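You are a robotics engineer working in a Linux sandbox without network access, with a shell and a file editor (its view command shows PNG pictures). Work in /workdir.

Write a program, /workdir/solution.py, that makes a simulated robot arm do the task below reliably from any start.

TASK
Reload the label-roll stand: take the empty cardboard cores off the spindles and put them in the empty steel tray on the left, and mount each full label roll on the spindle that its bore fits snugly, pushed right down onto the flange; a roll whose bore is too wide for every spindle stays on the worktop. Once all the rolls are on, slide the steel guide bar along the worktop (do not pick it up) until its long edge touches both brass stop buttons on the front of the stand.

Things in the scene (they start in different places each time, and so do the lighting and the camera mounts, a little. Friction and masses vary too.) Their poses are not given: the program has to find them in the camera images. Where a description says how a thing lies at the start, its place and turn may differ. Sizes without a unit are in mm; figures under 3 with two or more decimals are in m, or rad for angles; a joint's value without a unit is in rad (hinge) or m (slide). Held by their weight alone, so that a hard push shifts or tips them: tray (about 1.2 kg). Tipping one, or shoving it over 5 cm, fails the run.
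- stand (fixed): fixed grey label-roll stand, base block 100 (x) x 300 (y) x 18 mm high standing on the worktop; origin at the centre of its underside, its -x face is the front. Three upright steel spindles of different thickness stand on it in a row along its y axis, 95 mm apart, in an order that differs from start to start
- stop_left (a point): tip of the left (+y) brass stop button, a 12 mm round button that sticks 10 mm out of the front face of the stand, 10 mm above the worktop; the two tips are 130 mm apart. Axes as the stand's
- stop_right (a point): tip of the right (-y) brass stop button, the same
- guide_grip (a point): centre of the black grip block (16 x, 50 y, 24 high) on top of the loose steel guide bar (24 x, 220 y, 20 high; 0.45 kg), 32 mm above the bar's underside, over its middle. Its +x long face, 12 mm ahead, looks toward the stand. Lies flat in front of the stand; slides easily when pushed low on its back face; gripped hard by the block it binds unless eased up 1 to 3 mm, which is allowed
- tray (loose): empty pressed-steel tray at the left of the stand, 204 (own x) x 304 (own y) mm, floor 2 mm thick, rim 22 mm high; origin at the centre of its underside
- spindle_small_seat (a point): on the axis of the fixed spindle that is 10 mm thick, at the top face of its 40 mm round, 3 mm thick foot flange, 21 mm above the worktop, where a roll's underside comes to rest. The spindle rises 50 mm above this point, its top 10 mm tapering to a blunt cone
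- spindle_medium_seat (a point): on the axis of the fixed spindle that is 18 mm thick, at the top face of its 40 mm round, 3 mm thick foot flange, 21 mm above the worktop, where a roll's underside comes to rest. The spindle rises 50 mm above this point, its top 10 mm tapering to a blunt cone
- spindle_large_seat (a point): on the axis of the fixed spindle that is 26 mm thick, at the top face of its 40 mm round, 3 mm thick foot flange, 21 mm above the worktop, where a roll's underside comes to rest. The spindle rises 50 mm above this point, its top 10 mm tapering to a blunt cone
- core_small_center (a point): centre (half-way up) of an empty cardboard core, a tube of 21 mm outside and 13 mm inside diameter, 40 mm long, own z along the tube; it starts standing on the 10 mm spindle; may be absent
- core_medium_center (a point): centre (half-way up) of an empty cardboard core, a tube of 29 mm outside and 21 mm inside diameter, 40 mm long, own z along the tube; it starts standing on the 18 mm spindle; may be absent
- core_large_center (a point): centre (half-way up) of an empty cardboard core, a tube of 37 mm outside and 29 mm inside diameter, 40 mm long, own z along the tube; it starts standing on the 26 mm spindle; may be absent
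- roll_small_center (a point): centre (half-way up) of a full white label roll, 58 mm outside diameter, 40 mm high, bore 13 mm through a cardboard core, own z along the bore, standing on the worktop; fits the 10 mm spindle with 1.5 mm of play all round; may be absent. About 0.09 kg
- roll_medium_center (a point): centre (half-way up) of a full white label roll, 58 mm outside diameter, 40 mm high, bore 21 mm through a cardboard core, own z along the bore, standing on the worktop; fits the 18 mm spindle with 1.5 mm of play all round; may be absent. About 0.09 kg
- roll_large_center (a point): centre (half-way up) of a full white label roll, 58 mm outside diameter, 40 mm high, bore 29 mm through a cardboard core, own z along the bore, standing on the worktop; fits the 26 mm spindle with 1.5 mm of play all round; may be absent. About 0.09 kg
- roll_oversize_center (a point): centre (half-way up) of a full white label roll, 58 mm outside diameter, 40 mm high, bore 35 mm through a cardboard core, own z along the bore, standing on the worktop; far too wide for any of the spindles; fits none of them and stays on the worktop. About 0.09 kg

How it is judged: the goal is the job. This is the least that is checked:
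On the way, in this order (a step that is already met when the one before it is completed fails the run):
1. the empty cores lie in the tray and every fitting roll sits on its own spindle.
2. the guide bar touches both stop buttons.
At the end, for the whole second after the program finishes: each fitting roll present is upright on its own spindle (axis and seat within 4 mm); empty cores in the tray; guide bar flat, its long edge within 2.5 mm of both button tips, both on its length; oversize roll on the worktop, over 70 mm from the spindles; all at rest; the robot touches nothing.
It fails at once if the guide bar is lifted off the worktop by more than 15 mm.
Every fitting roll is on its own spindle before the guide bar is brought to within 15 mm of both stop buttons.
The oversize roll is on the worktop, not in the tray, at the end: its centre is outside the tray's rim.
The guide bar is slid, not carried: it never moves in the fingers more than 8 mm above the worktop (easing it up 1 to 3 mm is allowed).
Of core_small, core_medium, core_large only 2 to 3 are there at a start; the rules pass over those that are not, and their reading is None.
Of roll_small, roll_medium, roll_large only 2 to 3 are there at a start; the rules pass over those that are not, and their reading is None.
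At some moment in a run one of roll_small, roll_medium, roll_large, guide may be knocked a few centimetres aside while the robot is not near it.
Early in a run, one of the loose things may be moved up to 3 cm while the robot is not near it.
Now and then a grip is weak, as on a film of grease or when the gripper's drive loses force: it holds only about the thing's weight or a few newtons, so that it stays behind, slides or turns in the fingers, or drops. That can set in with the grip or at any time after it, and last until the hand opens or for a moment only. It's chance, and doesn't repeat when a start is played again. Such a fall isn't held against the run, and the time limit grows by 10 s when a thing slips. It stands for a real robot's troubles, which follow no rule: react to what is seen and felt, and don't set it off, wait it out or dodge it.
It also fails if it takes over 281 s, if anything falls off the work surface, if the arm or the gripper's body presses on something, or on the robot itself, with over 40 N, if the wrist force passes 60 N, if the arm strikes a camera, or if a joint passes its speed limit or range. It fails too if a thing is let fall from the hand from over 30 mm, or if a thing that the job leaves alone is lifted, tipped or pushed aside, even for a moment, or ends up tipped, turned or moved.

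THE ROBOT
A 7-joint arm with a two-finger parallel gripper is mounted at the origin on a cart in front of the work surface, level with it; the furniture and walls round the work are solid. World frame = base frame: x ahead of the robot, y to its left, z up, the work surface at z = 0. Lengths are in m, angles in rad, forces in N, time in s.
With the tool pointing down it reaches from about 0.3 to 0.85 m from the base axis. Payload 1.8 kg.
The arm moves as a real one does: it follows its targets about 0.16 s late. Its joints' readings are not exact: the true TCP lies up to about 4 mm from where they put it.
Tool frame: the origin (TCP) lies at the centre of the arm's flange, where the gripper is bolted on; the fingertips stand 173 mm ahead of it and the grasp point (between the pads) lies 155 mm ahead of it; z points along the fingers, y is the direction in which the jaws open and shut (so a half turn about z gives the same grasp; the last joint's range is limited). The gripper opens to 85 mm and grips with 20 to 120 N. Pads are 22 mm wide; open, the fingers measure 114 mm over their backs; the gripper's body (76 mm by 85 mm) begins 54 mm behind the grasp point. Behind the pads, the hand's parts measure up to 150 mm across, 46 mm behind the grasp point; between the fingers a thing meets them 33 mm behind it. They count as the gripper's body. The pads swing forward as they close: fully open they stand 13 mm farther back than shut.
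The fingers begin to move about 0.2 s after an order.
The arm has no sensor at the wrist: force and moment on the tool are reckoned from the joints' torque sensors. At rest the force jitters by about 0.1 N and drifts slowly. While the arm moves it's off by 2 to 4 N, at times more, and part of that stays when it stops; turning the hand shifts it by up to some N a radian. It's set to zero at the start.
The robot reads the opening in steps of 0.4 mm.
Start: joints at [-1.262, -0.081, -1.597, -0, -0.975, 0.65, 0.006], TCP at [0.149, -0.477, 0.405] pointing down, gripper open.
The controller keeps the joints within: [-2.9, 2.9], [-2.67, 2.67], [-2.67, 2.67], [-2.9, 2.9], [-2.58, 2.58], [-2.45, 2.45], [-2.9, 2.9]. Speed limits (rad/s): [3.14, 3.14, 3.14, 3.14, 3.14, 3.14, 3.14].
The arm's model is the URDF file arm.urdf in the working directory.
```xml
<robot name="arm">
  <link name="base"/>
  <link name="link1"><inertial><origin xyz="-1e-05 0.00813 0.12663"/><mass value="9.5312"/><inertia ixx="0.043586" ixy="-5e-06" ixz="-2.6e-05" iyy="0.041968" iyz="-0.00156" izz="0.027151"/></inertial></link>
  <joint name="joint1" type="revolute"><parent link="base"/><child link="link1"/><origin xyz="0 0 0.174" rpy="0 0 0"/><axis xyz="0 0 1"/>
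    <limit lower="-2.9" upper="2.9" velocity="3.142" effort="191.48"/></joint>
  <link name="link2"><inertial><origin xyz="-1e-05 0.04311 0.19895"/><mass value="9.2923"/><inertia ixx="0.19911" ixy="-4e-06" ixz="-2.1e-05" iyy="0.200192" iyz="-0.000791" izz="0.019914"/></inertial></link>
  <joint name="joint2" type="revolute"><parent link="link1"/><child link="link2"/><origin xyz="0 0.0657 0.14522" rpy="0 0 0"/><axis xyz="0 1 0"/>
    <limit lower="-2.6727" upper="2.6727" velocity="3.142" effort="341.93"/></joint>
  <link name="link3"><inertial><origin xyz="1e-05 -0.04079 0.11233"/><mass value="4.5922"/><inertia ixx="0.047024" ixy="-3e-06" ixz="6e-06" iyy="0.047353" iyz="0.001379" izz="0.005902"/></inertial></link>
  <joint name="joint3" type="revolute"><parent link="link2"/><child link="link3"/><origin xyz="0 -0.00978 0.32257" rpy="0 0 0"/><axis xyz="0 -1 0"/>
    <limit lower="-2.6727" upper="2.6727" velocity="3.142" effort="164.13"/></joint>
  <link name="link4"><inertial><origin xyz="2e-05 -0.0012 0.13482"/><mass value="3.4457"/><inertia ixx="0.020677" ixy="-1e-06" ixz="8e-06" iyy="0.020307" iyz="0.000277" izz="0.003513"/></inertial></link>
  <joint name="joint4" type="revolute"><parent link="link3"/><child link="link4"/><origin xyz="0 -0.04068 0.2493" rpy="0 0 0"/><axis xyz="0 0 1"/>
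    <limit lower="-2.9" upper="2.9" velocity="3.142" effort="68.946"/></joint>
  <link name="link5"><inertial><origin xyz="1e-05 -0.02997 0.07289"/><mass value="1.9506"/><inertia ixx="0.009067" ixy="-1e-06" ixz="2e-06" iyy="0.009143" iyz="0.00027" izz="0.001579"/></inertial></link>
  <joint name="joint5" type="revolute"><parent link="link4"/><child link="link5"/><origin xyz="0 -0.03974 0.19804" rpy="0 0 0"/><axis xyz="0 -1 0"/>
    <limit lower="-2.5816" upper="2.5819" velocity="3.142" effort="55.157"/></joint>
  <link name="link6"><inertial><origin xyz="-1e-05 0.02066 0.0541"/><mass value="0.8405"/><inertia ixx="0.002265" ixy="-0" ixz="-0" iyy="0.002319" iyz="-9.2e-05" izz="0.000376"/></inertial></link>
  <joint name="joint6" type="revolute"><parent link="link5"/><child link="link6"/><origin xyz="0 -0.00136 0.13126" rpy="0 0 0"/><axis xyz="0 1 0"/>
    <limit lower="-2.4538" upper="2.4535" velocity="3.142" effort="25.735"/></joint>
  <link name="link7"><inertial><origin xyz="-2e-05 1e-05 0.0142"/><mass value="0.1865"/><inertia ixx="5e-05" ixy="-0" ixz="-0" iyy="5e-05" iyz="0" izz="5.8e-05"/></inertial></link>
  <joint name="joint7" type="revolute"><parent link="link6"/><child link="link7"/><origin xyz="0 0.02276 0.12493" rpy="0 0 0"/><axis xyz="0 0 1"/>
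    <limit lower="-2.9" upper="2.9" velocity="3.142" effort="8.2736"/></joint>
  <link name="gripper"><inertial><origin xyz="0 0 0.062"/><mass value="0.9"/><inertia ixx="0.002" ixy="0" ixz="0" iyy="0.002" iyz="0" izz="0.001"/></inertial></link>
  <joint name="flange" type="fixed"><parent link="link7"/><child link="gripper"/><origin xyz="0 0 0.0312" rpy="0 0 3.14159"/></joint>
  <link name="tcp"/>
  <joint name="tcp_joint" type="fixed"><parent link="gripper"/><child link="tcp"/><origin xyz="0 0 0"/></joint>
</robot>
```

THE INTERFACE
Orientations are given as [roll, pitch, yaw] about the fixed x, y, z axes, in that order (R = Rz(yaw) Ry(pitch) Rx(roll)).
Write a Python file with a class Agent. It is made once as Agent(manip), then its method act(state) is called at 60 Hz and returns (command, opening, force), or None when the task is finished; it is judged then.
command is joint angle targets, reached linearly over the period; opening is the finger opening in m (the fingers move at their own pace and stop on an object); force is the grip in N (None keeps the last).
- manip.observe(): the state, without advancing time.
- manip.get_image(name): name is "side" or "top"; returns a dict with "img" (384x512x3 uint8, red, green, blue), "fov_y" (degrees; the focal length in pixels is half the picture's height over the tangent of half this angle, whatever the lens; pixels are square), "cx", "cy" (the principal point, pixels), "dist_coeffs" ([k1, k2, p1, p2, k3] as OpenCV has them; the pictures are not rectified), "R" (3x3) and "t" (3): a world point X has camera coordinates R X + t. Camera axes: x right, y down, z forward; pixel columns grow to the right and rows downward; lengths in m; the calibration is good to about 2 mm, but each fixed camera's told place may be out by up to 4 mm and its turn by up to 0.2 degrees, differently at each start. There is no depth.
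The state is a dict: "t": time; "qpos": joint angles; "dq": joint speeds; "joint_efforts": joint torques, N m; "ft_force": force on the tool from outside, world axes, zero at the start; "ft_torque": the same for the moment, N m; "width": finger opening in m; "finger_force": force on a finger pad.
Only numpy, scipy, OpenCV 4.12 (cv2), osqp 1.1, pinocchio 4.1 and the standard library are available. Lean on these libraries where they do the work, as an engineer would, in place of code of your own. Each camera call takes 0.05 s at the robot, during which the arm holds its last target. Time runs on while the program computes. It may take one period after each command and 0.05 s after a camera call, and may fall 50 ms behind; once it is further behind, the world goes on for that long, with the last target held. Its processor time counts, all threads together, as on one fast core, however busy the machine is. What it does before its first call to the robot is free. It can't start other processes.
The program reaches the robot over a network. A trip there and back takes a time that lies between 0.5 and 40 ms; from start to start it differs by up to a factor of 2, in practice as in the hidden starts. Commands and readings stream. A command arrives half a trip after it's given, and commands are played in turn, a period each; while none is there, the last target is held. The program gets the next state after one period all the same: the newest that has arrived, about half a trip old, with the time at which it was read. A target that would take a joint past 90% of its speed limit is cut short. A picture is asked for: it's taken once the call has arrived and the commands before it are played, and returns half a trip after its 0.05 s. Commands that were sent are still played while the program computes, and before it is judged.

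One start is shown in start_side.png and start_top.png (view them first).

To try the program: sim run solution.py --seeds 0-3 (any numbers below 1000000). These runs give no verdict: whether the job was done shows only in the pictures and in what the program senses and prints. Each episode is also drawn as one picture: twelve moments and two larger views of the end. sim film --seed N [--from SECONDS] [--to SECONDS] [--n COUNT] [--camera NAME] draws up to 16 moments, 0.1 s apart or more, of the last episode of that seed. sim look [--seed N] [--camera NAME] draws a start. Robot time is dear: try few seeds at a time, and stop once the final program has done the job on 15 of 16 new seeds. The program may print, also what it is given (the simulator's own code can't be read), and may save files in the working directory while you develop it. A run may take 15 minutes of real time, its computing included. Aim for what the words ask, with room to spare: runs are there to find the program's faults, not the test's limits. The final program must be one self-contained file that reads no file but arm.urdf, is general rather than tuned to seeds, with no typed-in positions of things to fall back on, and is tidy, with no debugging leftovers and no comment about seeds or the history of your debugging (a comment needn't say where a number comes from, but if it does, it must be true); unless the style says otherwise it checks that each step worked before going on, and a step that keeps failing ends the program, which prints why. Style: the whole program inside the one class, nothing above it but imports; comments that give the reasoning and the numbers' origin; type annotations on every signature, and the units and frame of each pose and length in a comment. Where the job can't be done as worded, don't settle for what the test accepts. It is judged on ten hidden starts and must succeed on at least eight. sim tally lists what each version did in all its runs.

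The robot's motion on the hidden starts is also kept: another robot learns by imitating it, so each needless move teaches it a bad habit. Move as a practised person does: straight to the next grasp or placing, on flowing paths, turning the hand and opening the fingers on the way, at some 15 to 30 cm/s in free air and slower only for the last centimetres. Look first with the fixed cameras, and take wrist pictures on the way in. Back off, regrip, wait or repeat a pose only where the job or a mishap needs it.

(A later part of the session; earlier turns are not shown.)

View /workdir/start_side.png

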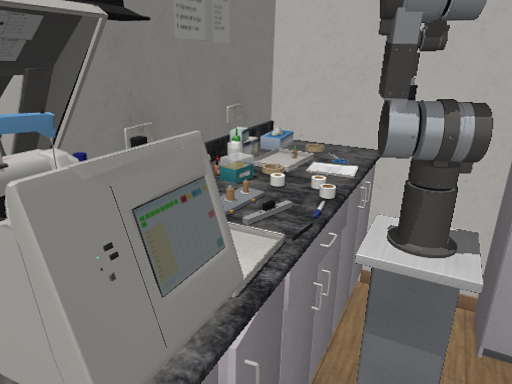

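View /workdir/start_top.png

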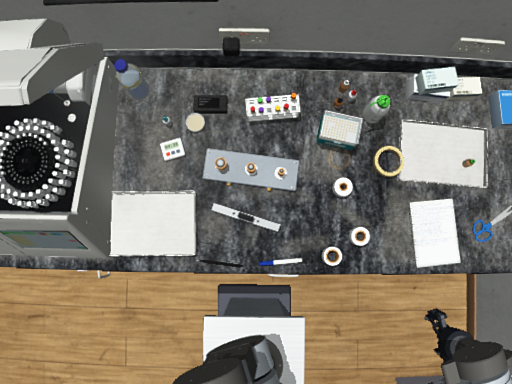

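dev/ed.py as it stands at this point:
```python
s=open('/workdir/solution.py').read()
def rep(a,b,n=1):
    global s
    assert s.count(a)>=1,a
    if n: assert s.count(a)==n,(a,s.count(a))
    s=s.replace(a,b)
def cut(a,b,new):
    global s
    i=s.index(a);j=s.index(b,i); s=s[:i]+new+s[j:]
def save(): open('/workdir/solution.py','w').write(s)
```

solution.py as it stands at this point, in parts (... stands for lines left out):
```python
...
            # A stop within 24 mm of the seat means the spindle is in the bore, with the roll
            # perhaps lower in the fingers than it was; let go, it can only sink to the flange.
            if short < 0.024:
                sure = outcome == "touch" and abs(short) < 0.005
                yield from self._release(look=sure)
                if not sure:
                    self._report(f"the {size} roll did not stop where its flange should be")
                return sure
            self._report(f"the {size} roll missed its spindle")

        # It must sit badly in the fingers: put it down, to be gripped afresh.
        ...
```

```bash
cd /workdir/dev; python3 - <<'E'
from ed import *
rep('''                sure = outcome == "touch" and abs(short) < 0.005
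                yield from self._release(look=sure)
                if not sure:
                    self._report(f"the {size} roll did not stop where its flange should be")
                return sure
''','''                # After a miss it may also have come down beside the spindle.
                sure = outcome == "touch" and abs(short) < 0.005 and miss == (0, 0)
                yield from self._release(look=sure)
                if not sure:
                    self._report(f"the {size} roll's seat needs a look")
                return sure
''')
save()
E
cd ..; awk 'length>100{print FNR": "length}' solution.py; cat -n solution.py | sed -n 1,470p
```

```bash
cd /workdir; cat -n solution.py | sed -n '470,860p'
```

```text
360: 101
426: 101
526: 104
553: 102
683: 103
777: 103
855: 108
873: 101
927: 101
939: 103
952: 102
1020: 102
     1	from collections import deque
     2	from typing import Any, Callable, Generator, Iterator, Optional, Sequence
     3	
     4	import cv2
     5	import numpy as np
     6	import pinocchio as pin
     7	from scipy.spatial import cKDTree
     8	
     9	
    10	class Agent:
    11	    """Reloads the label-roll stand: cores to the tray, rolls on, guide bar to the stops.
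    12	
    13	    Lengths are in m, angles in rad, forces in N and times in s throughout.
    14	
    15	    There are two versions of the world frame, some millimetres apart:
    16	      seen frame: the world as the top camera's calibration gives it. Things are kept in it.
    17	      arm frame:  the world as the joint readings give it. Motion is commanded in it.
    18	    A roll has only 1.5 mm of play, so the shift between them is measured by touch: a core
    19	    gripped on its fixed spindle pulls the hand towards the spindle's true axis.
    20	
    21	    A hand pose is (x, y, z, yaw) of the grasp point in the arm frame, fingers down. At
    22	    yaw 0 the jaws move along y. A thing's pose is (x, y, yaw) in the seen frame.
    23	    The steps of the job are generators that yield once per control period.
    24	    """
    25	
    26	    RATE = 60  # Hz
    27	
    28	    # Sizes from the task description (m). Heights are above the worktop.
    29	    SIZES = ("small", "medium", "large")
    30	    BORE = {"small": 0.013, "medium": 0.021, "large": 0.029, "oversize": 0.035}
    31	    WALL = 0.004  # cardboard, e.g. (21 - 13) / 2
    32	    PLAY = 0.0015  # between a bore and its spindle, all round
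    33	    ROLL = 0.058  # outside diameter
    34	    HEIGHT = 0.040  # of a roll or a core
    35	    STAND = (0.100, 0.300, 0.018)  # own x, y, z; likewise BAR and TRAY
    36	    BAR = (0.024, 0.220, 0.020)
    37	    TRAY = (0.204, 0.304, 0.022)
    38	    TRAY_FLOOR = 0.002
    39	    PITCH = 0.095  # between spindles
    40	    SEAT = 0.021  # top of a flange
    41	    TIP = 0.071  # top of a spindle
    42	    STOPS = np.array([[-0.060, 0.065], [-0.060, -0.065]])  # button tips, stand frame
    43	    BLOCK_THICKNESS, BLOCK_TOP = 0.016, 0.044  # the bar's grip block
    44	    GRASP_AHEAD = 0.155  # from the flange to the grasp point
    45	    FINGERTIP = 0.018  # from the grasp point to the fingertips
    46	
    47	    # Grasp point above the underside of a held roll or core (m): the pads cover its upper
    48	    # two thirds, and the hand's inner parts stay 11 mm above the spindle when it is seated.
    49	    HOLD = 0.028
    50	    # Grasp point height in transit (m): a held thing clears the spindles by over 20 mm.
    51	    CARRY = 0.122
    52	
    53	    # Speeds (m/s). The arm runs on for 0.16 s after a touch and gives about 1 mm per 8 N,
    54	    # so SLOW, used where a touch is unlikely, peaks near 40 N and CREEP near 25 N.
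    55	    FAST, BRISK, SLOW, CREEP = 0.28, 0.15, 0.025, 0.015
    56	    TOUCH = 7.0  # N, clear of the 2 to 4 N by which the force is off in motion
    57	    TRIES = 5  # per step, before giving up
    58	
    59	    def __init__(self, manip: Any) -> None:
    60	        cv2.setNumThreads(1)
    61	        self._manip = manip
    62	        self._model = pin.buildModelFromUrdf("arm.urdf")
    63	        self._data = self._model.createData()
    64	        self._tcp = self._model.getFrameId("tcp")
    65	
    66	        self._state: dict = {}
    67	        self._forces: deque = deque(maxlen=self.RATE // 2)  # latest readings, world axes
    68	        self._q = np.zeros(7)  # joint targets
    69	        self._pose = np.zeros(4)  # commanded hand pose
    70	        self._stride = np.zeros(4)  # its change in the last period
    71	        self._tilt = 0.0  # of the hand about the jaws' direction; only for righting a roll
    72	        self._opening, self._grip = 0.085, 20.0
    73	        self._held: Optional[float] = None  # finger opening on the thing in the hand
    74	        self._lost_at = np.zeros(4)  # hand pose at which a thing last slipped out
    75	
    76	        # arm xy = seen xy + shift. Camera and arm are each out by up to about 4 mm.
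    77	        self._shift = np.zeros(2)
    78	        self._shift_cov = np.eye(2) * 0.004 ** 2
    79	
    80	        self._first: dict = {}  # the first picture
    81	        self._view: dict = {}  # the latest picture
    82	        self._stand = self._bar = self._tray = np.zeros(3)  # poses, seen frame
    83	        self._spindles: dict[str, np.ndarray] = {}  # xy, seen frame, from left to right
    84	        self._rolls: dict[str, np.ndarray] = {}  # not mounted: underside xyz, seen frame
    85	        self._roll_starts: list[np.ndarray] = []  # xy in the first picture, seen frame
    86	        self._clutter = np.zeros((0, 2))  # xy of other things on the worktop, seen frame
    87	        self._spots: list[np.ndarray] = []  # xy of the cores in the tray, tray frame
    88	        self._job = self._work()
    89	
    90	    def act(self, state: dict) -> Optional[tuple[np.ndarray, float, float]]:
    91	        """Advances the job by one period; returns (joint targets, opening, grip force)."""
    92	        if not self._state:
    93	            self._state, self._q = state, np.array(state["qpos"])
    94	            self._pose = self._measured()
    95	        self._state = state
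    96	        self._forces.append(np.array(state["ft_force"]))
    97	        before = self._pose.copy()
    98	        try:
    99	            next(self._job)
   100	        except StopIteration:
   101	            return None
   102	        except RuntimeError as reason:
   103	            print(f"Gave up at {state['t']:.1f} s: {reason}.")
   104	            return None
   105	        self._stride = self._pose - before
   106	        self._q = self._solve(self._pose)
   107	        return self._q.copy(), self._opening, self._grip
   108	
   109	    # ------------------------------------------------------------------ the job
   110	
   111	    def _work(self) -> Iterator[None]:
   112	        cores = self._survey()
   113	        fitting = [size for size in self._spindles if size in self._rolls]
   114	        # The arm comes from the right, so the cores go from right to left. The rolls go on
   115	        # from left to right: over the right spindle the arm would hide those still waiting.
   116	        for count, size in enumerate(reversed(cores)):
   117	            yield from self._clear_core(size, crosswise=count == 0)
   118	        for size in fitting:
   119	            yield from self._load_roll(size)
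   120	        yield from self._set_bar()
   121	        for size in fitting:
   122	            if not self._is_mounted(size):
   123	                raise RuntimeError(f"the {size} roll is not seen on its spindle at the end")
   124	        print(f"Done at {self._state['t']:.1f} s.")
   125	
   126	    def _report(self, mishap: str) -> None:
   127	        print(f"{self._state['t']:.1f} s: {mishap}.")
   128	
   129	    # ------------------------------------------------------------------ cores
   130	
   131	    def _clear_core(self, size: str, crosswise: bool) -> Iterator[None]:
   132	        """Gets one core into the tray, from its spindle or from wherever it has dropped."""
   133	        stray = None
   134	        for _ in range(self.TRIES):
   135	            if stray is None:
   136	                centre = yield from self._grip_core(size, crosswise)
   137	            else:
   138	                centre = yield from self._grip_stray_core(*stray)
   139	            if centre is not None:
   140	                start = self._pose.copy()
   141	                hold = start[2] - (self.SEAT if stray is None else self._support(stray[0]))
   142	                if (yield from self._carry_to_tray(centre, hold)):
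   143	                    return
   144	                self._report(f"the {size} core slipped out of the fingers")
   145	                # Lost before it was clear of the spindle, it has slid back down.
   146	                if stray is None and self._lost_at[2] - start[2] < self.TIP - self.SEAT - 0.005:
   147	                    continue
   148	            else:
   149	                self._report(f"no grip on the {size} core")
   150	            found, stray = yield from self._seek_core(size)
   151	            if found == "tray":
   152	                return
   153	        raise RuntimeError(f"the {size} core could not be brought to the tray")
   154	
   155	    def _grip_core(self, size: str, crosswise: bool) -> Generator[None, None, Optional[np.ndarray]]:
   156	        """Grips a core on its spindle and learns the frame shift along the jaws.
   157	
   158	        The first core is taken crosswise, which is about how the hand starts out, so that
   159	        the shift is felt in both directions. Returns the xy (arm frame) at which the core
   160	        lifts off freely, or None if it was not gripped.
   161	        """
   162	        outer = self.BORE[size] + 2 * self.WALL
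   163	        spindle = self._spindles[size]
   164	        yaw = self._stand[2] - crosswise * np.pi / 2
   165	        # 14 mm of room on each side covers the largest shift plus the play.
   166	        target = np.r_[spindle + self._shift, self.SEAT + self.HOLD, yaw]
   167	        if not (yield from self._reach(target, outer + 0.028)):
   168	            return None
   169	        yield from self._order_grip(20.0)
   170	        self._look(tray=True)
   171	        yield from self._wait(0.05)
   172	        free_force = self._force(4)
   173	        if not (yield from self._await_grip(outer - 0.004, outer + 0.008)):
   174	            return None
   175	
   176	        # If the jaws were off centre by more than the play, the core has come up against the
   177	        # spindle and drawn the hand over; the axis then lies one play further that way.
   178	        jaw = self._rotation(yaw)[:, 1]
   179	        here = self._measured()[:2] @ jaw
   180	        drawn = here - target[:2] @ jaw
   181	        pull = (self._force(4) - free_force)[:2] @ jaw
   182	        lean = np.clip(pull / 4.0 + drawn / 0.001, -1, 1)  # full at 4 N or 1 mm
   183	        axis = here + lean * (self.PLAY + max(self._held - outer, 0) / 2)
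   184	        # Kalman update. A reading is good to the play, evenly spread: sigma about 0.8 mm.
   185	        gain = self._shift_cov @ jaw / (jaw @ self._shift_cov @ jaw + 0.0008 ** 2)
   186	        self._shift = self._shift + gain * (axis - (spindle + self._shift) @ jaw)
   187	        self._shift_cov = self._shift_cov - np.outer(gain, jaw @ self._shift_cov)
   188	        return target[:2] + jaw * (axis - target[:2] @ jaw)
   189	
   190	    def _grip_stray_core(self, xy: np.ndarray,
   191	                         along: float) -> Generator[None, None, Optional[np.ndarray]]:
   192	        """Grips a dropped core at xy (seen frame) whose long side points along yaw `along`.
   193	
   194	        With the fingertips 6 mm above its support, the same grasp fits it lying or standing.
   195	        Returns the grasp's xy (arm frame), or None if it was not gripped.
   196	        """
   197	        opening, floor = self.HEIGHT + 0.020, self._support(xy)
   198	        yaw = self._free_yaw(xy, opening, [along, along - np.copysign(np.pi / 2, along)])
   199	        target = np.r_[xy + self._shift, floor + self.FINGERTIP + 0.006, yaw]
   200	        if not (yield from self._reach(target, opening, hazard=floor + self.BAR[2])):
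   201	            return None
   202	        yield from self._order_grip(20.0)
   203	        return target[:2] if (yield from self._await_grip(0.016, self.HEIGHT + 0.010)) else None
   204	
   205	    def _carry_to_tray(self, centre: np.ndarray, hold: float) -> Generator[None, None, bool]:
   206	        """Lifts the held core at `centre` (xy, arm frame) and sets it down in the tray.
   207	
   208	        The grasp point is `hold` above its underside. False if it slipped out on the way.
   209	        """
   210	        low = self.TRAY_FLOOR + hold
   211	        for _ in range(self.TRIES):
   212	            spot = self._tray_spot()
   213	            xy, yaw = self._to_world(self._tray, spot) + self._shift, self._tray[2]
   214	            z, turn = self._pose[2:]
   215	            # The first millimetres centre the core on its spindle. The lift ends a little
   216	            # above CARRY, since the path's rounding begins 20 mm before the corner.
   217	            outcome = yield from self._move([
   218	                ([*centre, z + 0.005, turn], 0.04),
   219	                ([*centre, self.CARRY + 0.006, turn], 0.11),
   220	                ([*xy, self.CARRY - 0.010, yaw], self.FAST),
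   221	                ([*xy, low + 0.009, yaw], self.BRISK),
   222	                ([*xy, low + 0.001, yaw], self.SLOW),
   223	            ], feel_over=xy)
   224	            if outcome == "lost":
   225	                return False
   226	            self._spots.append(spot)
   227	            # A core that has slid in the fingers lands early, but not by the rim's height.
   228	            if self._pose[2] < low + self.TRAY[2]:
   229	                yield from self._release(look=True)
   230	                return True
   231	            self._report("something is in the way in the tray")
   232	            centre = xy
   233	        raise RuntimeError("there is no free place in the tray")
   234	
   235	    def _tray_spot(self) -> np.ndarray:
   236	        """A free place for a core, xy in the tray frame.
   237	
   238	        The row nearest the stand keeps the hand away from the machine beside the tray, and
   239	        is far enough from the rim for the fingers even if the tray has just been nudged.
   240	        """
   241	        spots = [np.array([x, y]) for y in (-0.092, -0.050) for x in (0.0, 0.052, -0.052)]
   242	        room = [min([np.linalg.norm(spot - s) for s in self._spots] + [0.050]) for spot in spots]
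   243	        return spots[int(np.argmax(room))]
   244	
   245	    def _seek_core(self, size: str) -> Generator[None, None, tuple[str, Optional[tuple]]]:
   246	        """Finds a lost core: ("spindle", None), ("tray", None) or ("stray", (xy, yaw))."""
   247	        over = self._pose[:2].copy()
   248	        for swing in (-0.7, 0.7):
   249	            yield from self._step_aside(over, swing)
   250	            if self._core_radius(self._spindles[size]) is not None:
   251	                return "spindle", None
   252	            stray = yield from self._watch(self._find_stray_core)
   253	            if stray is not None and not self._inside(self._tray, self.TRAY, stray[0]):
   254	                return "stray", stray
   255	            if stray is not None:
   256	                self._spots.append(self._to_own(self._tray, stray[0]))
   257	                return "tray", None
   258	        # The machine on the left hides the tray's far end from the camera.
   259	        if self._inside(self._tray, self.TRAY, over, margin=0.05):
   260	            self._report(f"the {size} core fell at the tray and is out of sight; taken to be in it")
   261	            return "tray", None
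   262	        raise RuntimeError(f"the dropped {size} core is nowhere to be seen")
   263	
   264	    # ------------------------------------------------------------------ rolls
   265	
   266	    def _load_roll(self, size: str) -> Iterator[None]:
   267	        """Gets one roll from wherever it stands onto its spindle."""
   268	        for _ in range(self.TRIES):
   269	            if not (yield from self._grip_roll(size)):
   270	                self._report(f"no grip on the {size} roll")
   271	            elif (yield from self._mount(size)):
   272	                return
   273	            if (yield from self._seek_roll(size)):
   274	                return
   275	        raise RuntimeError(f"the {size} roll could not be mounted")
   276	
   277	    def _grip_roll(self, size: str) -> Generator[None, None, bool]:
   278	        xy, floor = self._rolls[size][:2], self._rolls[size][2]
   279	        opening = 0.080  # 11 mm of room on each side
   280	        yaws = self._stand[2] + np.radians(sorted(range(-90, 90, 5), key=abs))
   281	        target = np.r_[xy + self._shift, floor + self.HOLD, self._free_yaw(xy, opening, yaws)]
   282	        if not (yield from self._reach(target, opening, hazard=floor + self.HEIGHT)):
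   283	            return False
   284	        # 25 N holds the 0.9 N roll well, yet lets it slide before the wrist is overloaded.
   285	        yield from self._order_grip(25.0)
   286	        self._look(bar=True)
   287	        return (yield from self._await_grip(self.ROLL - 0.004, self.ROLL + 0.003))
   288	
   289	    def _mount(self, size: str) -> Generator[None, None, bool]:
   290	        """Takes the held roll to its spindle. True if it was felt to reach the flange."""
   291	        home = self._pose.copy()
   292	        del self._rolls[size]
   293	        # The jaws centre the roll only along their own direction. Keeping the hand's yaw lets
   294	        # what is left of the frame shift cancel in the other; the limit keeps the knuckles
   295	        # away from the things behind the stand.
   296	        yaw = np.clip(home[3], self._stand[2] - 0.8, self._stand[2] + 0.8)
   297	        top, seat = self.TIP + self.HOLD, self.SEAT + self.HOLD  # grasp point heights
   298	        axis = self._spindles[size] + self._shift
   299	        approach = [([*home[:2], self.CARRY, home[3]], self.BRISK),
   300	                    ([*axis, self.CARRY + 0.004, yaw], self.FAST)]
   301	        # After a miss, try beside the spot (mm, along and across the pads). The cone catches
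   302	        # about 4 mm, and the roll's place along the pads is the least certain.
   303	        for miss in ((0, 0), (5, 0), (-5, 0), (0, 5), (0, -5), (10, 0), (-10, 0)):
   304	            xy = axis + self._rotation(yaw) @ miss / 1000
   305	            if not approach:
   306	                clear = max(self._pose[2], top) + 0.005
   307	                approach = [([*self._pose[:2], clear, yaw], 0.05), ([*xy, clear, yaw], 0.03)]
   308	            outcome = yield from self._insert(approach, xy, yaw)
   309	            approach = []
   310	            if outcome == "lost":
   311	                self._report(f"the {size} roll slipped out of the fingers")
   312	                return False
   313	            if outcome == "weak":
   314	                self._report(f"the grip on the {size} roll has gone weak")
   315	                yield from self._set_down([], home)
   316	                return False
   317	            short = self._pose[2] - seat
   318	            # A stop within 24 mm of the seat means the spindle is in the bore, with the roll
   319	            # perhaps lower in the fingers than it was; let go, it can only sink to the flange.
   320	            if short < 0.024:
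   321	                # After a miss it may also have come down beside the spindle.
   322	                sure = outcome == "touch" and abs(short) < 0.005 and miss == (0, 0)
   323	                yield from self._release(look=sure)
   324	                if not sure:
   325	                    self._report(f"the {size} roll's seat needs a look")
   326	                return sure
   327	            self._report(f"the {size} roll missed its spindle")
   328	
   329	        # It must sit badly in the fingers: put it down, to be gripped afresh.
   330	        spot = self._free_spot(home[:2]) + self._shift
   331	        yield from self._set_down([([*self._pose[:2], self.CARRY + 0.010, yaw], 0.08),
   332	                                   ([*spot, self.CARRY, yaw], self.FAST)],
   333	                                  np.r_[spot, self.HOLD, yaw])
   334	        return False
   335	
   336	    def _set_down(self, approach: list, target: np.ndarray) -> Generator[None, None, bool]:
   337	        """Follows `approach`, lowers the held roll to the hand pose `target` and lets go.
   338	
   339	        It may hang up to 25 mm lower than it was gripped, so that much is felt out slowly.
   340	        False if it slipped out first.
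   341	        """
   342	        above = target + [0, 0, 0.025, 0]
   343	        if approach or self._pose[2] > above[2]:
   344	            approach = approach + [(above, self.BRISK)]
   345	        outcome = yield from self._move(approach + [(target, self.SLOW)], feel_over=target[:2])
   346	        if outcome != "lost":
   347	            yield from self._release(room=0.011)
   348	        return outcome != "lost"
   349	
   350	    def _insert(self, approach: list, xy: np.ndarray, yaw: float) -> Generator[None, None, str]:
   351	        """Follows `approach`, then lowers the roll at xy (arm frame), yielding sideways.
   352	
   353	        Returns "touch" (something stopped it), "done" (nothing was felt), "lost", or "weak"
   354	        (the grip failed while the roll could still be put straight back).
   355	        """
   356	        top, seat = self.TIP + self.HOLD, self.SEAT + self.HOLD  # grasp point heights
   357	        # Creep where a touch is due, with 6 mm to spare for the arm's height error: over the
   358	        # spindle's 10 mm cone, and onto the flange.
   359	        route = approach + [([*xy, top + 0.005, yaw], 0.07), ([*xy, top - 0.010, yaw], 0.02),
   360	                            ([*xy, seat + 0.006, yaw], 0.06), ([*xy, seat - 0.008, yaw], self.CREEP)]
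   361	        start, give, free_force = self._pose.copy(), np.zeros(2), None
   362	        for pose in self._path(route):
   363	            if self._is_lost():
   364	                yield from self._after_loss()
   365	                return "lost"
   366	            lifting = np.linalg.norm(start[:2] - xy) > 0.030 and self._is_over(start[:2])
   367	            if lifting and self._is_weak():
   368	                yield from self._brake()
   369	                return "weak"
   370	            if free_force is None and self._is_over(xy) and self._stride[2] < 0:
   371	                free_force = self._force(6)
   372	            if free_force is not None:
   373	                force = self._force(3) - free_force
   374	                side = np.linalg.norm(force[:2])
   375	                # Give way by 0.6 mm/s per N over 3 N: stable at some 5 N/mm and 0.2 s of lag.
   376	                give += force[:2] / max(side, 3.0) * max(side - 3.0, 0) * 0.0006 / self.RATE
   377	                # Sliding down the cone takes more force than finding the flange.
   378	                if force[2] > (self.TOUCH if pose[2] < seat + 0.006 else 2 * self.TOUCH):
   379	                    self._pose[2] = self._measured()[2]
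   380	                    return "touch"
   381	            self._pose = pose + [*give, 0, 0]
   382	            yield
   383	        return "done"
   384	
   385	    def _seek_roll(self, size: str) -> Generator[None, None, bool]:
   386	        """Finds a roll after a mishap and has it stand. True if it is on its spindle after all."""
   387	        self._rolls.pop(size, None)
   388	        over, swings = self._pose[:2].copy(), [0.7, -0.7]
   389	        for _ in range(self.TRIES):
   390	            yield from self._step_aside(over, swings.pop(0))
   391	            if self._is_mounted(size):
   392	                return True
   393	            seen = self._find_rolls()
   394	            if size in seen:
   395	                self._rolls[size] = seen[size]
   396	                return False
   397	            fallen = yield from self._watch(self._find_fallen_roll)
   398	            if fallen is not None:
   399	                self._report(f"the {size} roll has fallen over")
   400	                yield from self._right_roll(*fallen)
   401	                over, swings = self._pose[:2].copy(), [0.7, -0.7]
   402	            elif not swings:
   403	                raise RuntimeError(f"the {size} roll is nowhere to be seen")
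   404	        raise RuntimeError(f"the {size} roll could not be stood up")
   405	
   406	    def _right_roll(self, xy: np.ndarray, across: float, lying: bool) -> Iterator[None]:
   407	        """Takes a fallen roll at xy (seen frame) to a free place and stands it on an end.
   408	
   409	        `across` is the yaw of its visible diameter. One that is not `lying` on its side only
   410	        leans on something, and falls flat once it is set down.
   411	        """
   412	        radius, floor, opening = self.ROLL / 2, self._support(xy), 0.080
   413	        yaw = across - np.copysign(np.pi / 2, across)
   414	        hold = radius + 0.005
   415	        target = np.r_[xy + self._shift, floor + hold, yaw]
   416	        if not (yield from self._reach(target, opening, hazard=floor + self.HEIGHT)):
   417	            return
   418	        yield from self._order_grip(25.0)
   419	        if not (yield from self._await_grip(self.HEIGHT - 0.004, opening - 0.006)):
   420	            return
   421	        # With the jaws pointing at the base the hand tilts sideways, which the arm can reach.
   422	        spot = self._free_spot(xy) + self._shift
   423	        radial = np.arctan2(spot[1], spot[0]) + np.pi / 2
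   424	        radial -= np.pi * (radial - yaw > np.pi / 2)
   425	        placed = yield from self._set_down(
   426	            [([*target[:2], self.CARRY, yaw], self.BRISK), ([*spot, self.CARRY, radial], self.FAST)],
   427	            np.r_[spot, hold - (0.002 if lying else 0.012), radial])
   428	        if not (placed and lying):
   429	            return
   430	        # A quarter turn, split evenly about the vertical so that the hand clears the worktop.
   431	        yield from self._tilt_to(np.pi / 4, spot, radius)
   432	        yield from self._order_grip(40.0)
   433	        if (yield from self._await_grip(self.ROLL - 0.005, self.ROLL + 0.003)):
   434	            yield from self._tilt_to(np.pi / 4, spot, 0.045)  # its corners swing 35 mm out
   435	            yield from self._tilt_to(-np.pi / 4, spot, 0.045)
   436	            yield from self._set_down([], self._pose - [0, 0, 0.045 - self.HEIGHT / 2, 0])
   437	        yield from self._tilt_to(0.0, spot, 0.070)
   438	
   439	    def _free_spot(self, near: np.ndarray) -> np.ndarray:
   440	        """The xy closest to `near` (both seen frame) with 100 mm of bare worktop all round, or
   441	        else the roomiest, in the part of the worktop where the arm can tilt its hand."""
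   442	        spots = self._grid(np.array([0.48, -0.17]), (0.09, 0.21), 0.015).reshape(-1, 2)
   443	        obstacles = np.vstack([self._obstacles(), self._outline(self._stand, self.STAND)])
   444	        room = np.minimum(cKDTree(obstacles).query(spots)[0], 0.100)
   445	        return spots[np.argmax(room - 0.01 * np.linalg.norm(spots - near, axis=1))]
   446	
   447	    # ------------------------------------------------------------------ guide bar
   448	
   449	    def _set_bar(self) -> Iterator[None]:
   450	        """Slides the bar to the stops until the camera confirms that it lies against both."""
   451	        for _ in range(self.TRIES):
   452	            if (yield from self._grip_bar()):
   453	                yield from self._slide_bar()
   454	            # Up and 170 mm back, where the wrist no longer hides the bar or the stand.
   455	            x, y, _, yaw = self._pose
   456	            yield from self._move([([x, y, 0.100, yaw], self.BRISK),
   457	                                   ([max(x - 0.170, 0.33), y, self.CARRY, yaw], self.FAST)])
   458	            yield from self._wait(0.1)
   459	            if not self._look(bar=True):
   460	                yield from self._step_aside(np.array([x, y]), -0.7)
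   461	            tips = self._to_own(self._bar, self._to_world(self._stand, self.STOPS))
   462	            gaps = tips[:, 0] - self.BAR[0] / 2
   463	            if gaps.max() < 0.0018 and np.abs(tips[:, 1]).max() < self.BAR[1] / 2 - 0.010:
   464	                return
   465	            self._report("the guide bar is not against both stops")
   466	        raise RuntimeError("the guide bar could not be brought to the stops")
   467	
   468	    def _grip_bar(self) -> Generator[None, None, bool]:
   469	        """Grips the block across its thickness, the fingertips 6 mm above the bar."""
   470	        yaw = self._bar[2] + (np.pi / 2 if self._pose[3] > self._bar[2] else -np.pi / 2)
```

```text
   470	        yaw = self._bar[2] + (np.pi / 2 if self._pose[3] > self._bar[2] else -np.pi / 2)
   471	        target = np.r_[self._bar[:2] + self._shift, self.BAR[2] + self.FINGERTIP + 0.006, yaw]
   472	        if not (yield from self._reach(target, self.BLOCK_THICKNESS + 0.020, self.BLOCK_TOP)):
   473	            return False
   474	        yield from self._order_grip(30.0)
   475	        return (yield from self._await_grip(self.BLOCK_THICKNESS - 0.004,
   476	                                            self.BLOCK_THICKNESS + 0.005))
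   477	
   478	    def _slide_bar(self) -> Iterator[None]:
   479	        """Squares the gripped bar to the stand and slides it on until the stops are felt."""
   480	        ahead = self._rotation(self._stand[2])[:, 0]
   481	        goal = self._stand[:2] + (self.STOPS[0, 0] - self.BAR[0] / 2) * ahead + self._shift
   482	        x, y, z, turn = self._pose
   483	        yaw = turn + self._stand[2] - self._bar[2]
   484	        gap = np.clip((goal - [x, y]) @ ahead, 0.0, 0.008)
   485	        near = np.r_[goal - gap * ahead - self._shift, self._stand[2]]
   486	        route = [([x, y, z + 0.002, turn], 0.01)]  # eased up, or it binds
   487	        route += [([*(via[:2] + self._shift), z + 0.002, turn + via[2] - self._bar[2]], 0.09)
   488	                  for via in self._bar_way(near)]
   489	        route.append(([*(goal + 0.015 * ahead), z + 0.002, yaw], self.CREEP))
   490	        resting_z, resting_force = self._measured()[2], self._force(4)
   491	        ease, free_force = 0.0, None
   492	        for pose in self._path(route):
   493	            if self._is_lost():
   494	                self._report("the guide bar slipped out of the fingers")
   495	                yield from self._after_loss()
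   496	                return
   497	            if free_force is None and np.linalg.norm(pose[:2] - goal) < 0.005:
   498	                free_force = self._force(8)
   499	            if free_force is not None and (free_force - self._force(3))[:2] @ ahead > self.TOUCH:
   500	                break
   501	            if np.linalg.norm((self._force(3) - resting_force)[:2]) > 3 * self.TOUCH:
   502	                break  # caught on something short of the stops
   503	            # Joint friction makes the hand bear down as it reaches out. Ease it by up to 3 mm
   504	            # more while that is felt, and take that back if the bar rises by over 1.5 mm.
   505	            bearing = max((self._force(3) - resting_force)[2], 0.0)
   506	            excess = max(self._measured()[2] - resting_z - 0.0015, 0.0)
   507	            ease = np.clip(ease + (0.0006 * bearing - 4.0 * excess) / self.RATE, -0.002, 0.003)
   508	            self._pose = pose + [0, 0, ease, 0]
   509	            yield
   510	        # The arm's lag presses the bar home against both stops. Then take the strain off, so
   511	        # that the hand does not spring on when it opens. It swings some 6 mm as it starts to
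   512	        # rise, hence the wide opening.
   513	        yield from self._wait(0.15)
   514	        relaxed = np.r_[self._measured()[:2] + 0.002 * ahead, z + 0.001, self._pose[3]]
   515	        for pose in np.linspace(self._pose, relaxed, 10):
   516	            self._pose = pose
   517	            yield
   518	        yield from self._release(room=0.011)
   519	
   520	    def _bar_way(self, end: np.ndarray) -> list[np.ndarray]:
   521	        """Poses of the bar (seen frame) that take it to the pose `end`: directly, unless it
   522	        would come within 10 mm of the oversize roll and sliding it lengthwise first helps."""
   523	        if not self._rolls:
   524	            return [end]
   525	        rolls = np.array([roll[:2] for roll in self._rolls.values()])
   526	        ways = [[end]] + [[np.r_[self._to_world(self._bar, np.array([0.0, length])), self._bar[2]], end]
   527	                          for length in (0.025, 0.050, 0.075)]
   528	        room = []
   529	        for way in ways:
   530	            poses = np.vstack([np.linspace(a, b, 12)[1:] for a, b in zip([self._bar] + way, way)])
   531	            own = np.array([self._to_own(pose, rolls) for pose in poses])
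   532	            distance = self._box_distance(own, np.array(self.BAR[:2]) / 2).min()
   533	            room.append(min(distance - self.ROLL / 2, 0.010))
   534	        return ways[int(np.argmax(room))]
   535	
   536	    # ------------------------------------------------------------------ hand
   537	
   538	    def _reach(self, target: np.ndarray, opening: float,
   539	               hazard: Optional[float] = None) -> Generator[None, None, bool]:
   540	        """Brings the open hand up, over and down to the hand pose `target`.
   541	
   542	        `hazard` is the height at which the fingertips would land on the thing, had it been
   543	        knocked aside unseen; they pass it slowly. False if they touched anything.
   544	        """
   545	        xy, z, yaw = target[:2], target[2], target[3]
   546	        route = []
   547	        if self._pose[2] < self.CARRY - 0.015:
   548	            route.append(([*self._pose[:2], self.CARRY, self._pose[3]], self.BRISK))
   549	        route.append(([*xy, self.CARRY + 0.005, yaw], self.FAST))
   550	        if hazard is not None:
   551	            # The open fingers' tips stand back from where they are when shut.
   552	            touch = hazard + self.FINGERTIP - 0.013 * (opening / 0.085) ** 2
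   553	            route += [([*xy, touch + 0.004, yaw], self.BRISK), ([*xy, touch - 0.007, yaw], self.SLOW)]
   554	        route += [([*xy, z + 0.006, yaw], self.BRISK if hazard is None else 0.08), (target, 0.05)]
   555	        if (yield from self._move(route, feel_over=xy, opening=opening)) == "done":
   556	            return True
   557	        yield from self._move([(self._pose + [0, 0, 0.010, 0], 0.08)])
   558	        return False
   559	
   560	    def _order_grip(self, force: float) -> Iterator[None]:
   561	        """Orders the fingers shut. They start 0.2 s later, which leaves time for a picture."""
   562	        self._opening, self._grip = 0.0, force
   563	        yield
   564	
   565	    def _await_grip(self, least: float, most: float) -> Generator[None, None, bool]:
   566	        """Waits for the fingers to stop. True if they hold something `least` to `most` wide;
   567	        otherwise they are opened again. A grip that feels weak is taken afresh."""
   568	        for _ in range(self.TRIES):
   569	            start = self._state["width"]
   570	            widths: deque = deque(maxlen=7)
   571	            for _ in range(2 * self.RATE):
   572	                yield
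   573	                widths.append(self._state["width"])
   574	                if widths[-1] < start - 0.002 and np.ptp(widths) < 0.0005:
   575	                    break
   576	            weak = widths[-1] > least and self._is_weak()
   577	            if least <= widths[-1] <= most and not weak:
   578	                self._held = widths[-1]
   579	                return True
   580	            yield from self._release()
   581	            if not weak:
   582	                break
   583	            self._report("the grip is weak")
   584	            yield from self._open_to(self._opening, self._opening - 0.002)
   585	            yield from self._order_grip(self._grip)
   586	        return False
   587	
   588	    def _release(self, room: float = 0.007, look: bool = False) -> Iterator[None]:
   589	        """Opens by `room` a side; with `look`, rolls and bar are looked at meanwhile."""
   590	        width, self._held = self._state["width"], None
   591	        self._opening = min(width + 2 * room, 0.085)
   592	        yield
   593	        if look:
   594	            self._look(rolls=True, bar=True)
   595	        yield from self._open_to(self._opening, min(width + 0.001, 0.083))
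   596	
   597	    def _open_to(self, opening: float, enough: float) -> Iterator[None]:
   598	        """Orders `opening` and waits until the fingers have got as far as `enough`."""
   599	        self._opening = opening
   600	        for _ in range(3 * self.RATE):
   601	            yield
   602	            if self._state["width"] > enough:
   603	                return
   604	        raise RuntimeError("the fingers do not open")
   605	
   606	    def _is_lost(self) -> bool:
   607	        """Whether the fingers are closing on where the held thing was."""
   608	        return self._held is not None and self._state["width"] < self._held - 0.006
   609	
   610	    def _is_weak(self) -> bool:
   611	        """Whether the pads press with only a fraction of the force asked for."""
   612	        return self._state["finger_force"] < 0.25 * self._grip
   613	
   614	    def _after_loss(self) -> Iterator[None]:
   615	        """Stops the arm and opens the empty hand."""
   616	        opening, self._held = min(self._held + 0.020, 0.085), None
   617	        self._lost_at = self._measured()
   618	        yield from self._brake()
   619	        yield from self._open_to(opening, opening - 0.010)
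   620	
   621	    def _obstacles(self) -> np.ndarray:
   622	        """Points xy (seen frame) of all that is known to stand up, but for the stand's base."""
   623	        circle = self._circle(24)
   624	        return np.vstack([self._clutter, self._outline(self._bar, self.BAR),
   625	                          self._outline(self._tray, self.TRAY),
   626	                          *(spindle + 0.020 * circle for spindle in self._spindles.values()),
   627	                          *(roll[:2] + self.ROLL / 2 * circle for roll in self._rolls.values())])
   628	
   629	    def _free_yaw(self, xy: np.ndarray, opening: float, yaws: Sequence[float]) -> float:
   630	        """The first of `yaws` that leaves the fingers 15 mm of room round a thing at xy (seen
   631	        frame), or else the roomiest. A roll at xy is not its own obstacle."""
   632	        around = self._obstacles() - xy
   633	        around = around[~np.isclose(np.linalg.norm(around, axis=1), self.ROLL / 2)]
   634	        if not self._support(xy):
   635	            around = np.vstack([around, self._outline(self._stand, self.STAND) - xy])
   636	        # The fingers are 22 mm wide; with their knuckles, they reach 25 mm beyond the pads.
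   637	        hand = np.array([0.011, opening / 2 + 0.025])
   638	        room = [min(self._box_distance(around @ self._rotation(yaw), hand).min(), 0.015)
   639	                for yaw in yaws]
   640	        return float(yaws[int(np.argmax(room))])
   641	
   642	    # ------------------------------------------------------------------ arm
   643	
   644	    def _measured(self) -> np.ndarray:
   645	        """The hand pose according to the joint readings."""
   646	        pin.framesForwardKinematics(self._model, self._data, np.array(self._state["qpos"]))
   647	        tool = self._data.oMf[self._tcp]
   648	        return np.r_[tool.translation + self.GRASP_AHEAD * tool.rotation[:, 2],
   649	                     np.arctan2(tool.rotation[1, 0], tool.rotation[0, 0])]
   650	
   651	    def _solve(self, pose: np.ndarray) -> np.ndarray:
   652	        """Joint targets for a hand pose, by Newton steps from the last ones.
   653	
   654	        Joint 6 keeps its start angle, so that a place is always reached in the same posture
   655	        and with the same reading error.
   656	        """
   657	        turn = pin.rpy.rpyToMatrix(np.pi, self._tilt, pose[3])
   658	        flange = pose[:3] - self.GRASP_AHEAD * turn[:, 2]
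   659	        q, free = self._q.copy(), [0, 1, 2, 3, 4, 6]
   660	        for _ in range(2):
   661	            jacobian = pin.computeFrameJacobian(self._model, self._data, q, self._tcp,
   662	                                                pin.LOCAL_WORLD_ALIGNED)
   663	            pin.framesForwardKinematics(self._model, self._data, q)
   664	            tool = self._data.oMf[self._tcp]
   665	            error = np.r_[flange - tool.translation, pin.log3(turn @ tool.rotation.T)]
   666	            q[free] += np.linalg.solve(jacobian[:, free], error)
   667	        return q
   668	
   669	    def _path(self, route: list) -> np.ndarray:
   670	        """Hand poses, one per period, along `route`, a list of (hand pose, speed up to it).
   671	
   672	        The straight legs are smoothed over 0.4 s, which rounds the corners and blends the
   673	        speeds, so the arm flows through without stopping.
   674	        """
   675	        poses, times = [self._pose], [0.0]
   676	        for pose, speed in route:
   677	            leg = np.array(pose) - poses[-1]
   678	            # The hand turns at up to 1.6 rad/s, half the joint's limit.
   679	            times.append(times[-1] + max(np.linalg.norm(leg[:3]) / speed, abs(leg[3]) / 1.6, 1e-3))
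   680	            poses.append(np.array(pose))
   681	        window = np.hanning(25)[1:-1]
   682	        clock = np.arange(4 - len(window), times[-1] * self.RATE + len(window)) / self.RATE
   683	        return np.transpose([np.convolve(np.interp(clock, times, axis), window / window.sum(), "valid")
   684	                             for axis in np.transpose(poses)])
   685	
   686	    def _move(self, route: list, feel_over: Optional[np.ndarray] = None,
   687	              opening: Optional[float] = None) -> Generator[None, None, str]:
   688	        """Follows `route` and returns "done", "lost" (the held thing) or "touch".
   689	
   690	        A touch is felt for while going down over `feel_over` (xy, arm frame). `opening` is
   691	        ordered as soon as the fingers are above whatever they have just let go of.
   692	        """
   693	        free_force = None
   694	        for pose in self._path(route):
   695	            if self._is_lost():
   696	                yield from self._after_loss()
   697	                return "lost"
   698	            if opening is not None and pose[2] > self.CARRY - 0.030:
   699	                self._opening = opening
   700	            # Turning the hand shifts the force reading, so its zero is taken only here.
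   701	            if free_force is None and feel_over is not None:
   702	                if self._is_over(feel_over) and self._stride[2] < 0:
   703	                    free_force = self._force(6)
   704	            if free_force is not None and (self._force(2) - free_force)[2] > self.TOUCH:
   705	                self._pose[2] = self._measured()[2]
   706	                return "touch"
   707	            self._pose = pose
   708	            yield
   709	        return "done"
   710	
   711	    def _is_over(self, xy: np.ndarray) -> bool:
   712	        """Whether the hand has been commanded to within 1 mm of xy (arm frame)."""
   713	        return bool(np.linalg.norm(self._pose[:2] - xy) < 0.001)
   714	
   715	    def _brake(self) -> Iterator[None]:
   716	        """Ends an interrupted move smoothly, but without going any lower."""
   717	        stride = self._stride.copy()
   718	        stride[2] = max(stride[2], 0.0)
   719	        for share in np.linspace(1, 0, 12):
   720	            self._pose = self._pose + share * stride
   721	            yield
   722	
   723	    def _tilt_to(self, tilt: float, xy: np.ndarray, z: float) -> Iterator[None]:
   724	        """Tilts the hand while bringing it round a roll centred at xy, z (arm frame).
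   725	
   726	        The grasp point ends 6 mm short of the centre, which keeps the roll's corner clear of
   727	        the parts between the fingers.
   728	        """
   729	        fingers = pin.rpy.rpyToMatrix(np.pi, tilt, self._pose[3])[:, 2]
   730	        start = np.r_[self._pose, self._tilt]
   731	        end = np.r_[np.r_[xy, z] - 0.006 * fingers, self._pose[3], tilt]
   732	        # At most 1 rad/s at the hand, which asks up to 1.5 rad/s of the joints.
   733	        seconds = 0.5 + 1.5 * abs(tilt - self._tilt)
   734	        for u in np.linspace(0, 1, round(seconds * self.RATE)):
   735	            now = start + (end - start) * u * u * (3 - 2 * u)
   736	            self._pose, self._tilt = now[:4], now[4]
   737	            yield
   738	
   739	    def _step_aside(self, xy: np.ndarray, swing: float) -> Iterator[None]:
   740	        """Swings the arm by `swing` about its base, off xy (arm frame), and looks there."""
   741	        bearing = np.clip(np.arctan2(xy[1], xy[0]) + swing, -1.3, 0.6)  # short of the machine
   742	        x, y, z, yaw = self._pose
   743	        height = max(z, self.CARRY)
   744	        turned = yaw + bearing - np.arctan2(y, x)  # with the base, sparing the last joint's range
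   745	        yield from self._move([
   746	            ([x, y, height, yaw], self.BRISK),
   747	            ([0.40 * np.cos(bearing), 0.40 * np.sin(bearing), height, turned], self.FAST)])
   748	        yield from self._wait(0.1)
   749	        self._look(rolls=True, bar=True, tray=True)
   750	
   751	    def _force(self, count: int) -> np.ndarray:
   752	        """The force on the tool (world axes), averaged over the last `count` readings."""
   753	        return np.mean(list(self._forces)[-count:], axis=0)
   754	
   755	    def _wait(self, seconds: float) -> Iterator[None]:
   756	        for _ in range(round(seconds * self.RATE)):
   757	            yield
   758	
   759	    # ------------------------------------------------------------------ finding things
   760	
   761	    def _survey(self) -> list[str]:
   762	        """Finds everything while the arm is out of the way; returns the cores, left to right."""
   763	        self._first = self._view = self._picture()
   764	        # The search covers the part of the worktop that lies ahead within the arm's reach.
   765	        stand = self._find_box(self.STAND, np.array([0.58, 0.0]), (0.22, 0.25), 30)
   766	        if stand is None:
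   767	            raise RuntimeError("the stand is not seen")
   768	        self._stand = stand
   769	        bar, tray = self._find_bar(), self._find_tray()
   770	        if bar is None or tray is None:
   771	            raise RuntimeError("the guide bar or the tray is not seen")
   772	        self._bar, self._tray = bar, tray
   773	
   774	        # A spindle is known by its core. At most one is bare, and it has the size left over.
   775	        seats = self._to_world(stand, np.array([[0, self.PITCH], [0, 0], [0, -self.PITCH]]))
   776	        radii = [self._core_radius(seat) for seat in seats]
   777	        sizes = [radius and min(self.SIZES, key=lambda s: abs((self.BORE[s] + self.WALL) / 2 - radius))
   778	                 for radius in radii]
   779	        cores = [size for size in sizes if size]
   780	        if len(cores) < 2 or len(set(cores)) < len(cores):
   781	            raise RuntimeError("the cores' sizes cannot be told apart")
   782	        bare = next((size for size in self.SIZES if size not in cores), "")
   783	        self._spindles = {size or bare: seat for size, seat in zip(sizes, seats)}
   784	
   785	        self._rolls = self._find_rolls()
   786	        if len(self._rolls.keys() & self.SIZES) < 2:
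   787	            raise RuntimeError("fewer than two fitting rolls are seen")
   788	        self._roll_starts = [roll[:2] for roll in self._rolls.values()]
   789	        self._clutter = self._find_clutter()
   790	        return cores
   791	
   792	    def _look(self, rolls: bool = False, bar: bool = False, tray: bool = False) -> bool:
   793	        """Takes a picture and updates the named things, which may have been knocked aside.
   794	
   795	        What the arm hides keeps its last pose. Returns whether the bar was seen.
   796	        """
   797	        self._view = self._picture()
   798	        if rolls:
   799	            for size, xyz in self._find_rolls().items():
   800	                # A knock moves a roll by centimetres; anything farther off is a look-alike.
   801	                if size in self._rolls and np.linalg.norm(xyz - self._rolls[size]) < 0.15:
   802	                    self._rolls[size] = xyz
   803	        tray_pose = self._find_tray() if tray else None
   804	        if tray_pose is not None:
   805	            self._tray = tray_pose
   806	        bar_pose = self._find_bar() if bar else None
   807	        if bar_pose is not None:
   808	            self._bar = bar_pose
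   809	        return bar_pose is not None
   810	
   811	    def _watch(self, find: Callable[[], Optional[tuple]]) -> Generator[None, None, Optional[tuple]]:
   812	        """What `find` makes of a dropped thing (its xy first) once it has stopped rolling."""
   813	        found = find()
   814	        for _ in range(15):
   815	            if found is None:
   816	                break
   817	            yield from self._wait(0.2)
   818	            self._look()
   819	            before, found = found, find()
   820	            if found is not None and np.linalg.norm(found[0] - before[0]) < 0.002:
   821	                break
   822	        return found
   823	
   824	    def _find_bar(self) -> Optional[np.ndarray]:
   825	        """The bar's pose (seen frame); it is looked for in front of the stand."""
   826	        return self._find_box(self.BAR, self._stand[:2] - [0.16, 0.0], (0.14, 0.18), 66)
   827	
   828	    def _find_tray(self) -> Optional[np.ndarray]:
   829	        """The tray's pose (seen frame); it is looked for to the left of the stand."""
   830	        return self._find_box(self.TRAY, self._stand[:2] + [-0.15, 0.35], (0.16, 0.16), 24)
   831	
   832	    def _find_box(self, size: tuple[float, float, float], centre: np.ndarray,
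   833	                  reach: tuple[float, float], degrees: int) -> Optional[np.ndarray]:
   834	        """The pose (seen frame) of the STAND, BAR or TRAY, each brighter than the worktop.
   835	
   836	        Searches within `reach` of `centre` (xy, seen frame) and within `degrees` of yaw 0,
   837	        then fits the edges of its top.
   838	        """
   839	        cell = 0.004
   840	        hx, hy = np.round(np.array(size[:2]) / 2 / cell).astype(int)
   841	        nx, ny = np.round(np.array(reach) / cell).astype(int)
   842	        grid = self._grid(centre, np.array(reach) + np.hypot(*size[:2]) / 2 + 0.02, cell)
   843	        # In log brightness, an edge has the same contrast in light and in shadow.
   844	        grey = np.log(self._sample(self._view, grid, size[2]).mean(-1) + 10)
   845	        row, col = np.array(grey.shape) // 2
   846	
   847	        def at(image: np.ndarray, i: int, j: int) -> np.ndarray:
   848	            return image[row - nx + i:row + nx + 1 + i, col - ny + j:col + ny + 1 + j]
   849	
   850	        best, pose = -np.inf, np.zeros(3)
   851	        for angle in range(-degrees, degrees + 1, 3):
   852	            turn = cv2.getRotationMatrix2D((float(col), float(row)), -angle, 1)
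   853	            image = cv2.warpAffine(grey, turn, grey.shape[::-1], borderMode=cv2.BORDER_REPLICATE)
   854	            along = cv2.blur(image, (hy - 1, 1))
   855	            steps = [at(along, side * (hx - 1), half * hy // 2) - at(along, side * (hx + 2), half * hy // 2)
   856	                     for side in (-1, 1) for half in (-1, 1)]
   857	            if size == self.BAR:
   858	                # Its ends may touch bright things, so go by the ends of its 50 mm black block.
   859	                middle = cv2.blur(image, (5, 3))
   860	                steps += [at(middle, 0, end * 9) - at(middle, 0, end * 3) for end in (-1, 1)]
```

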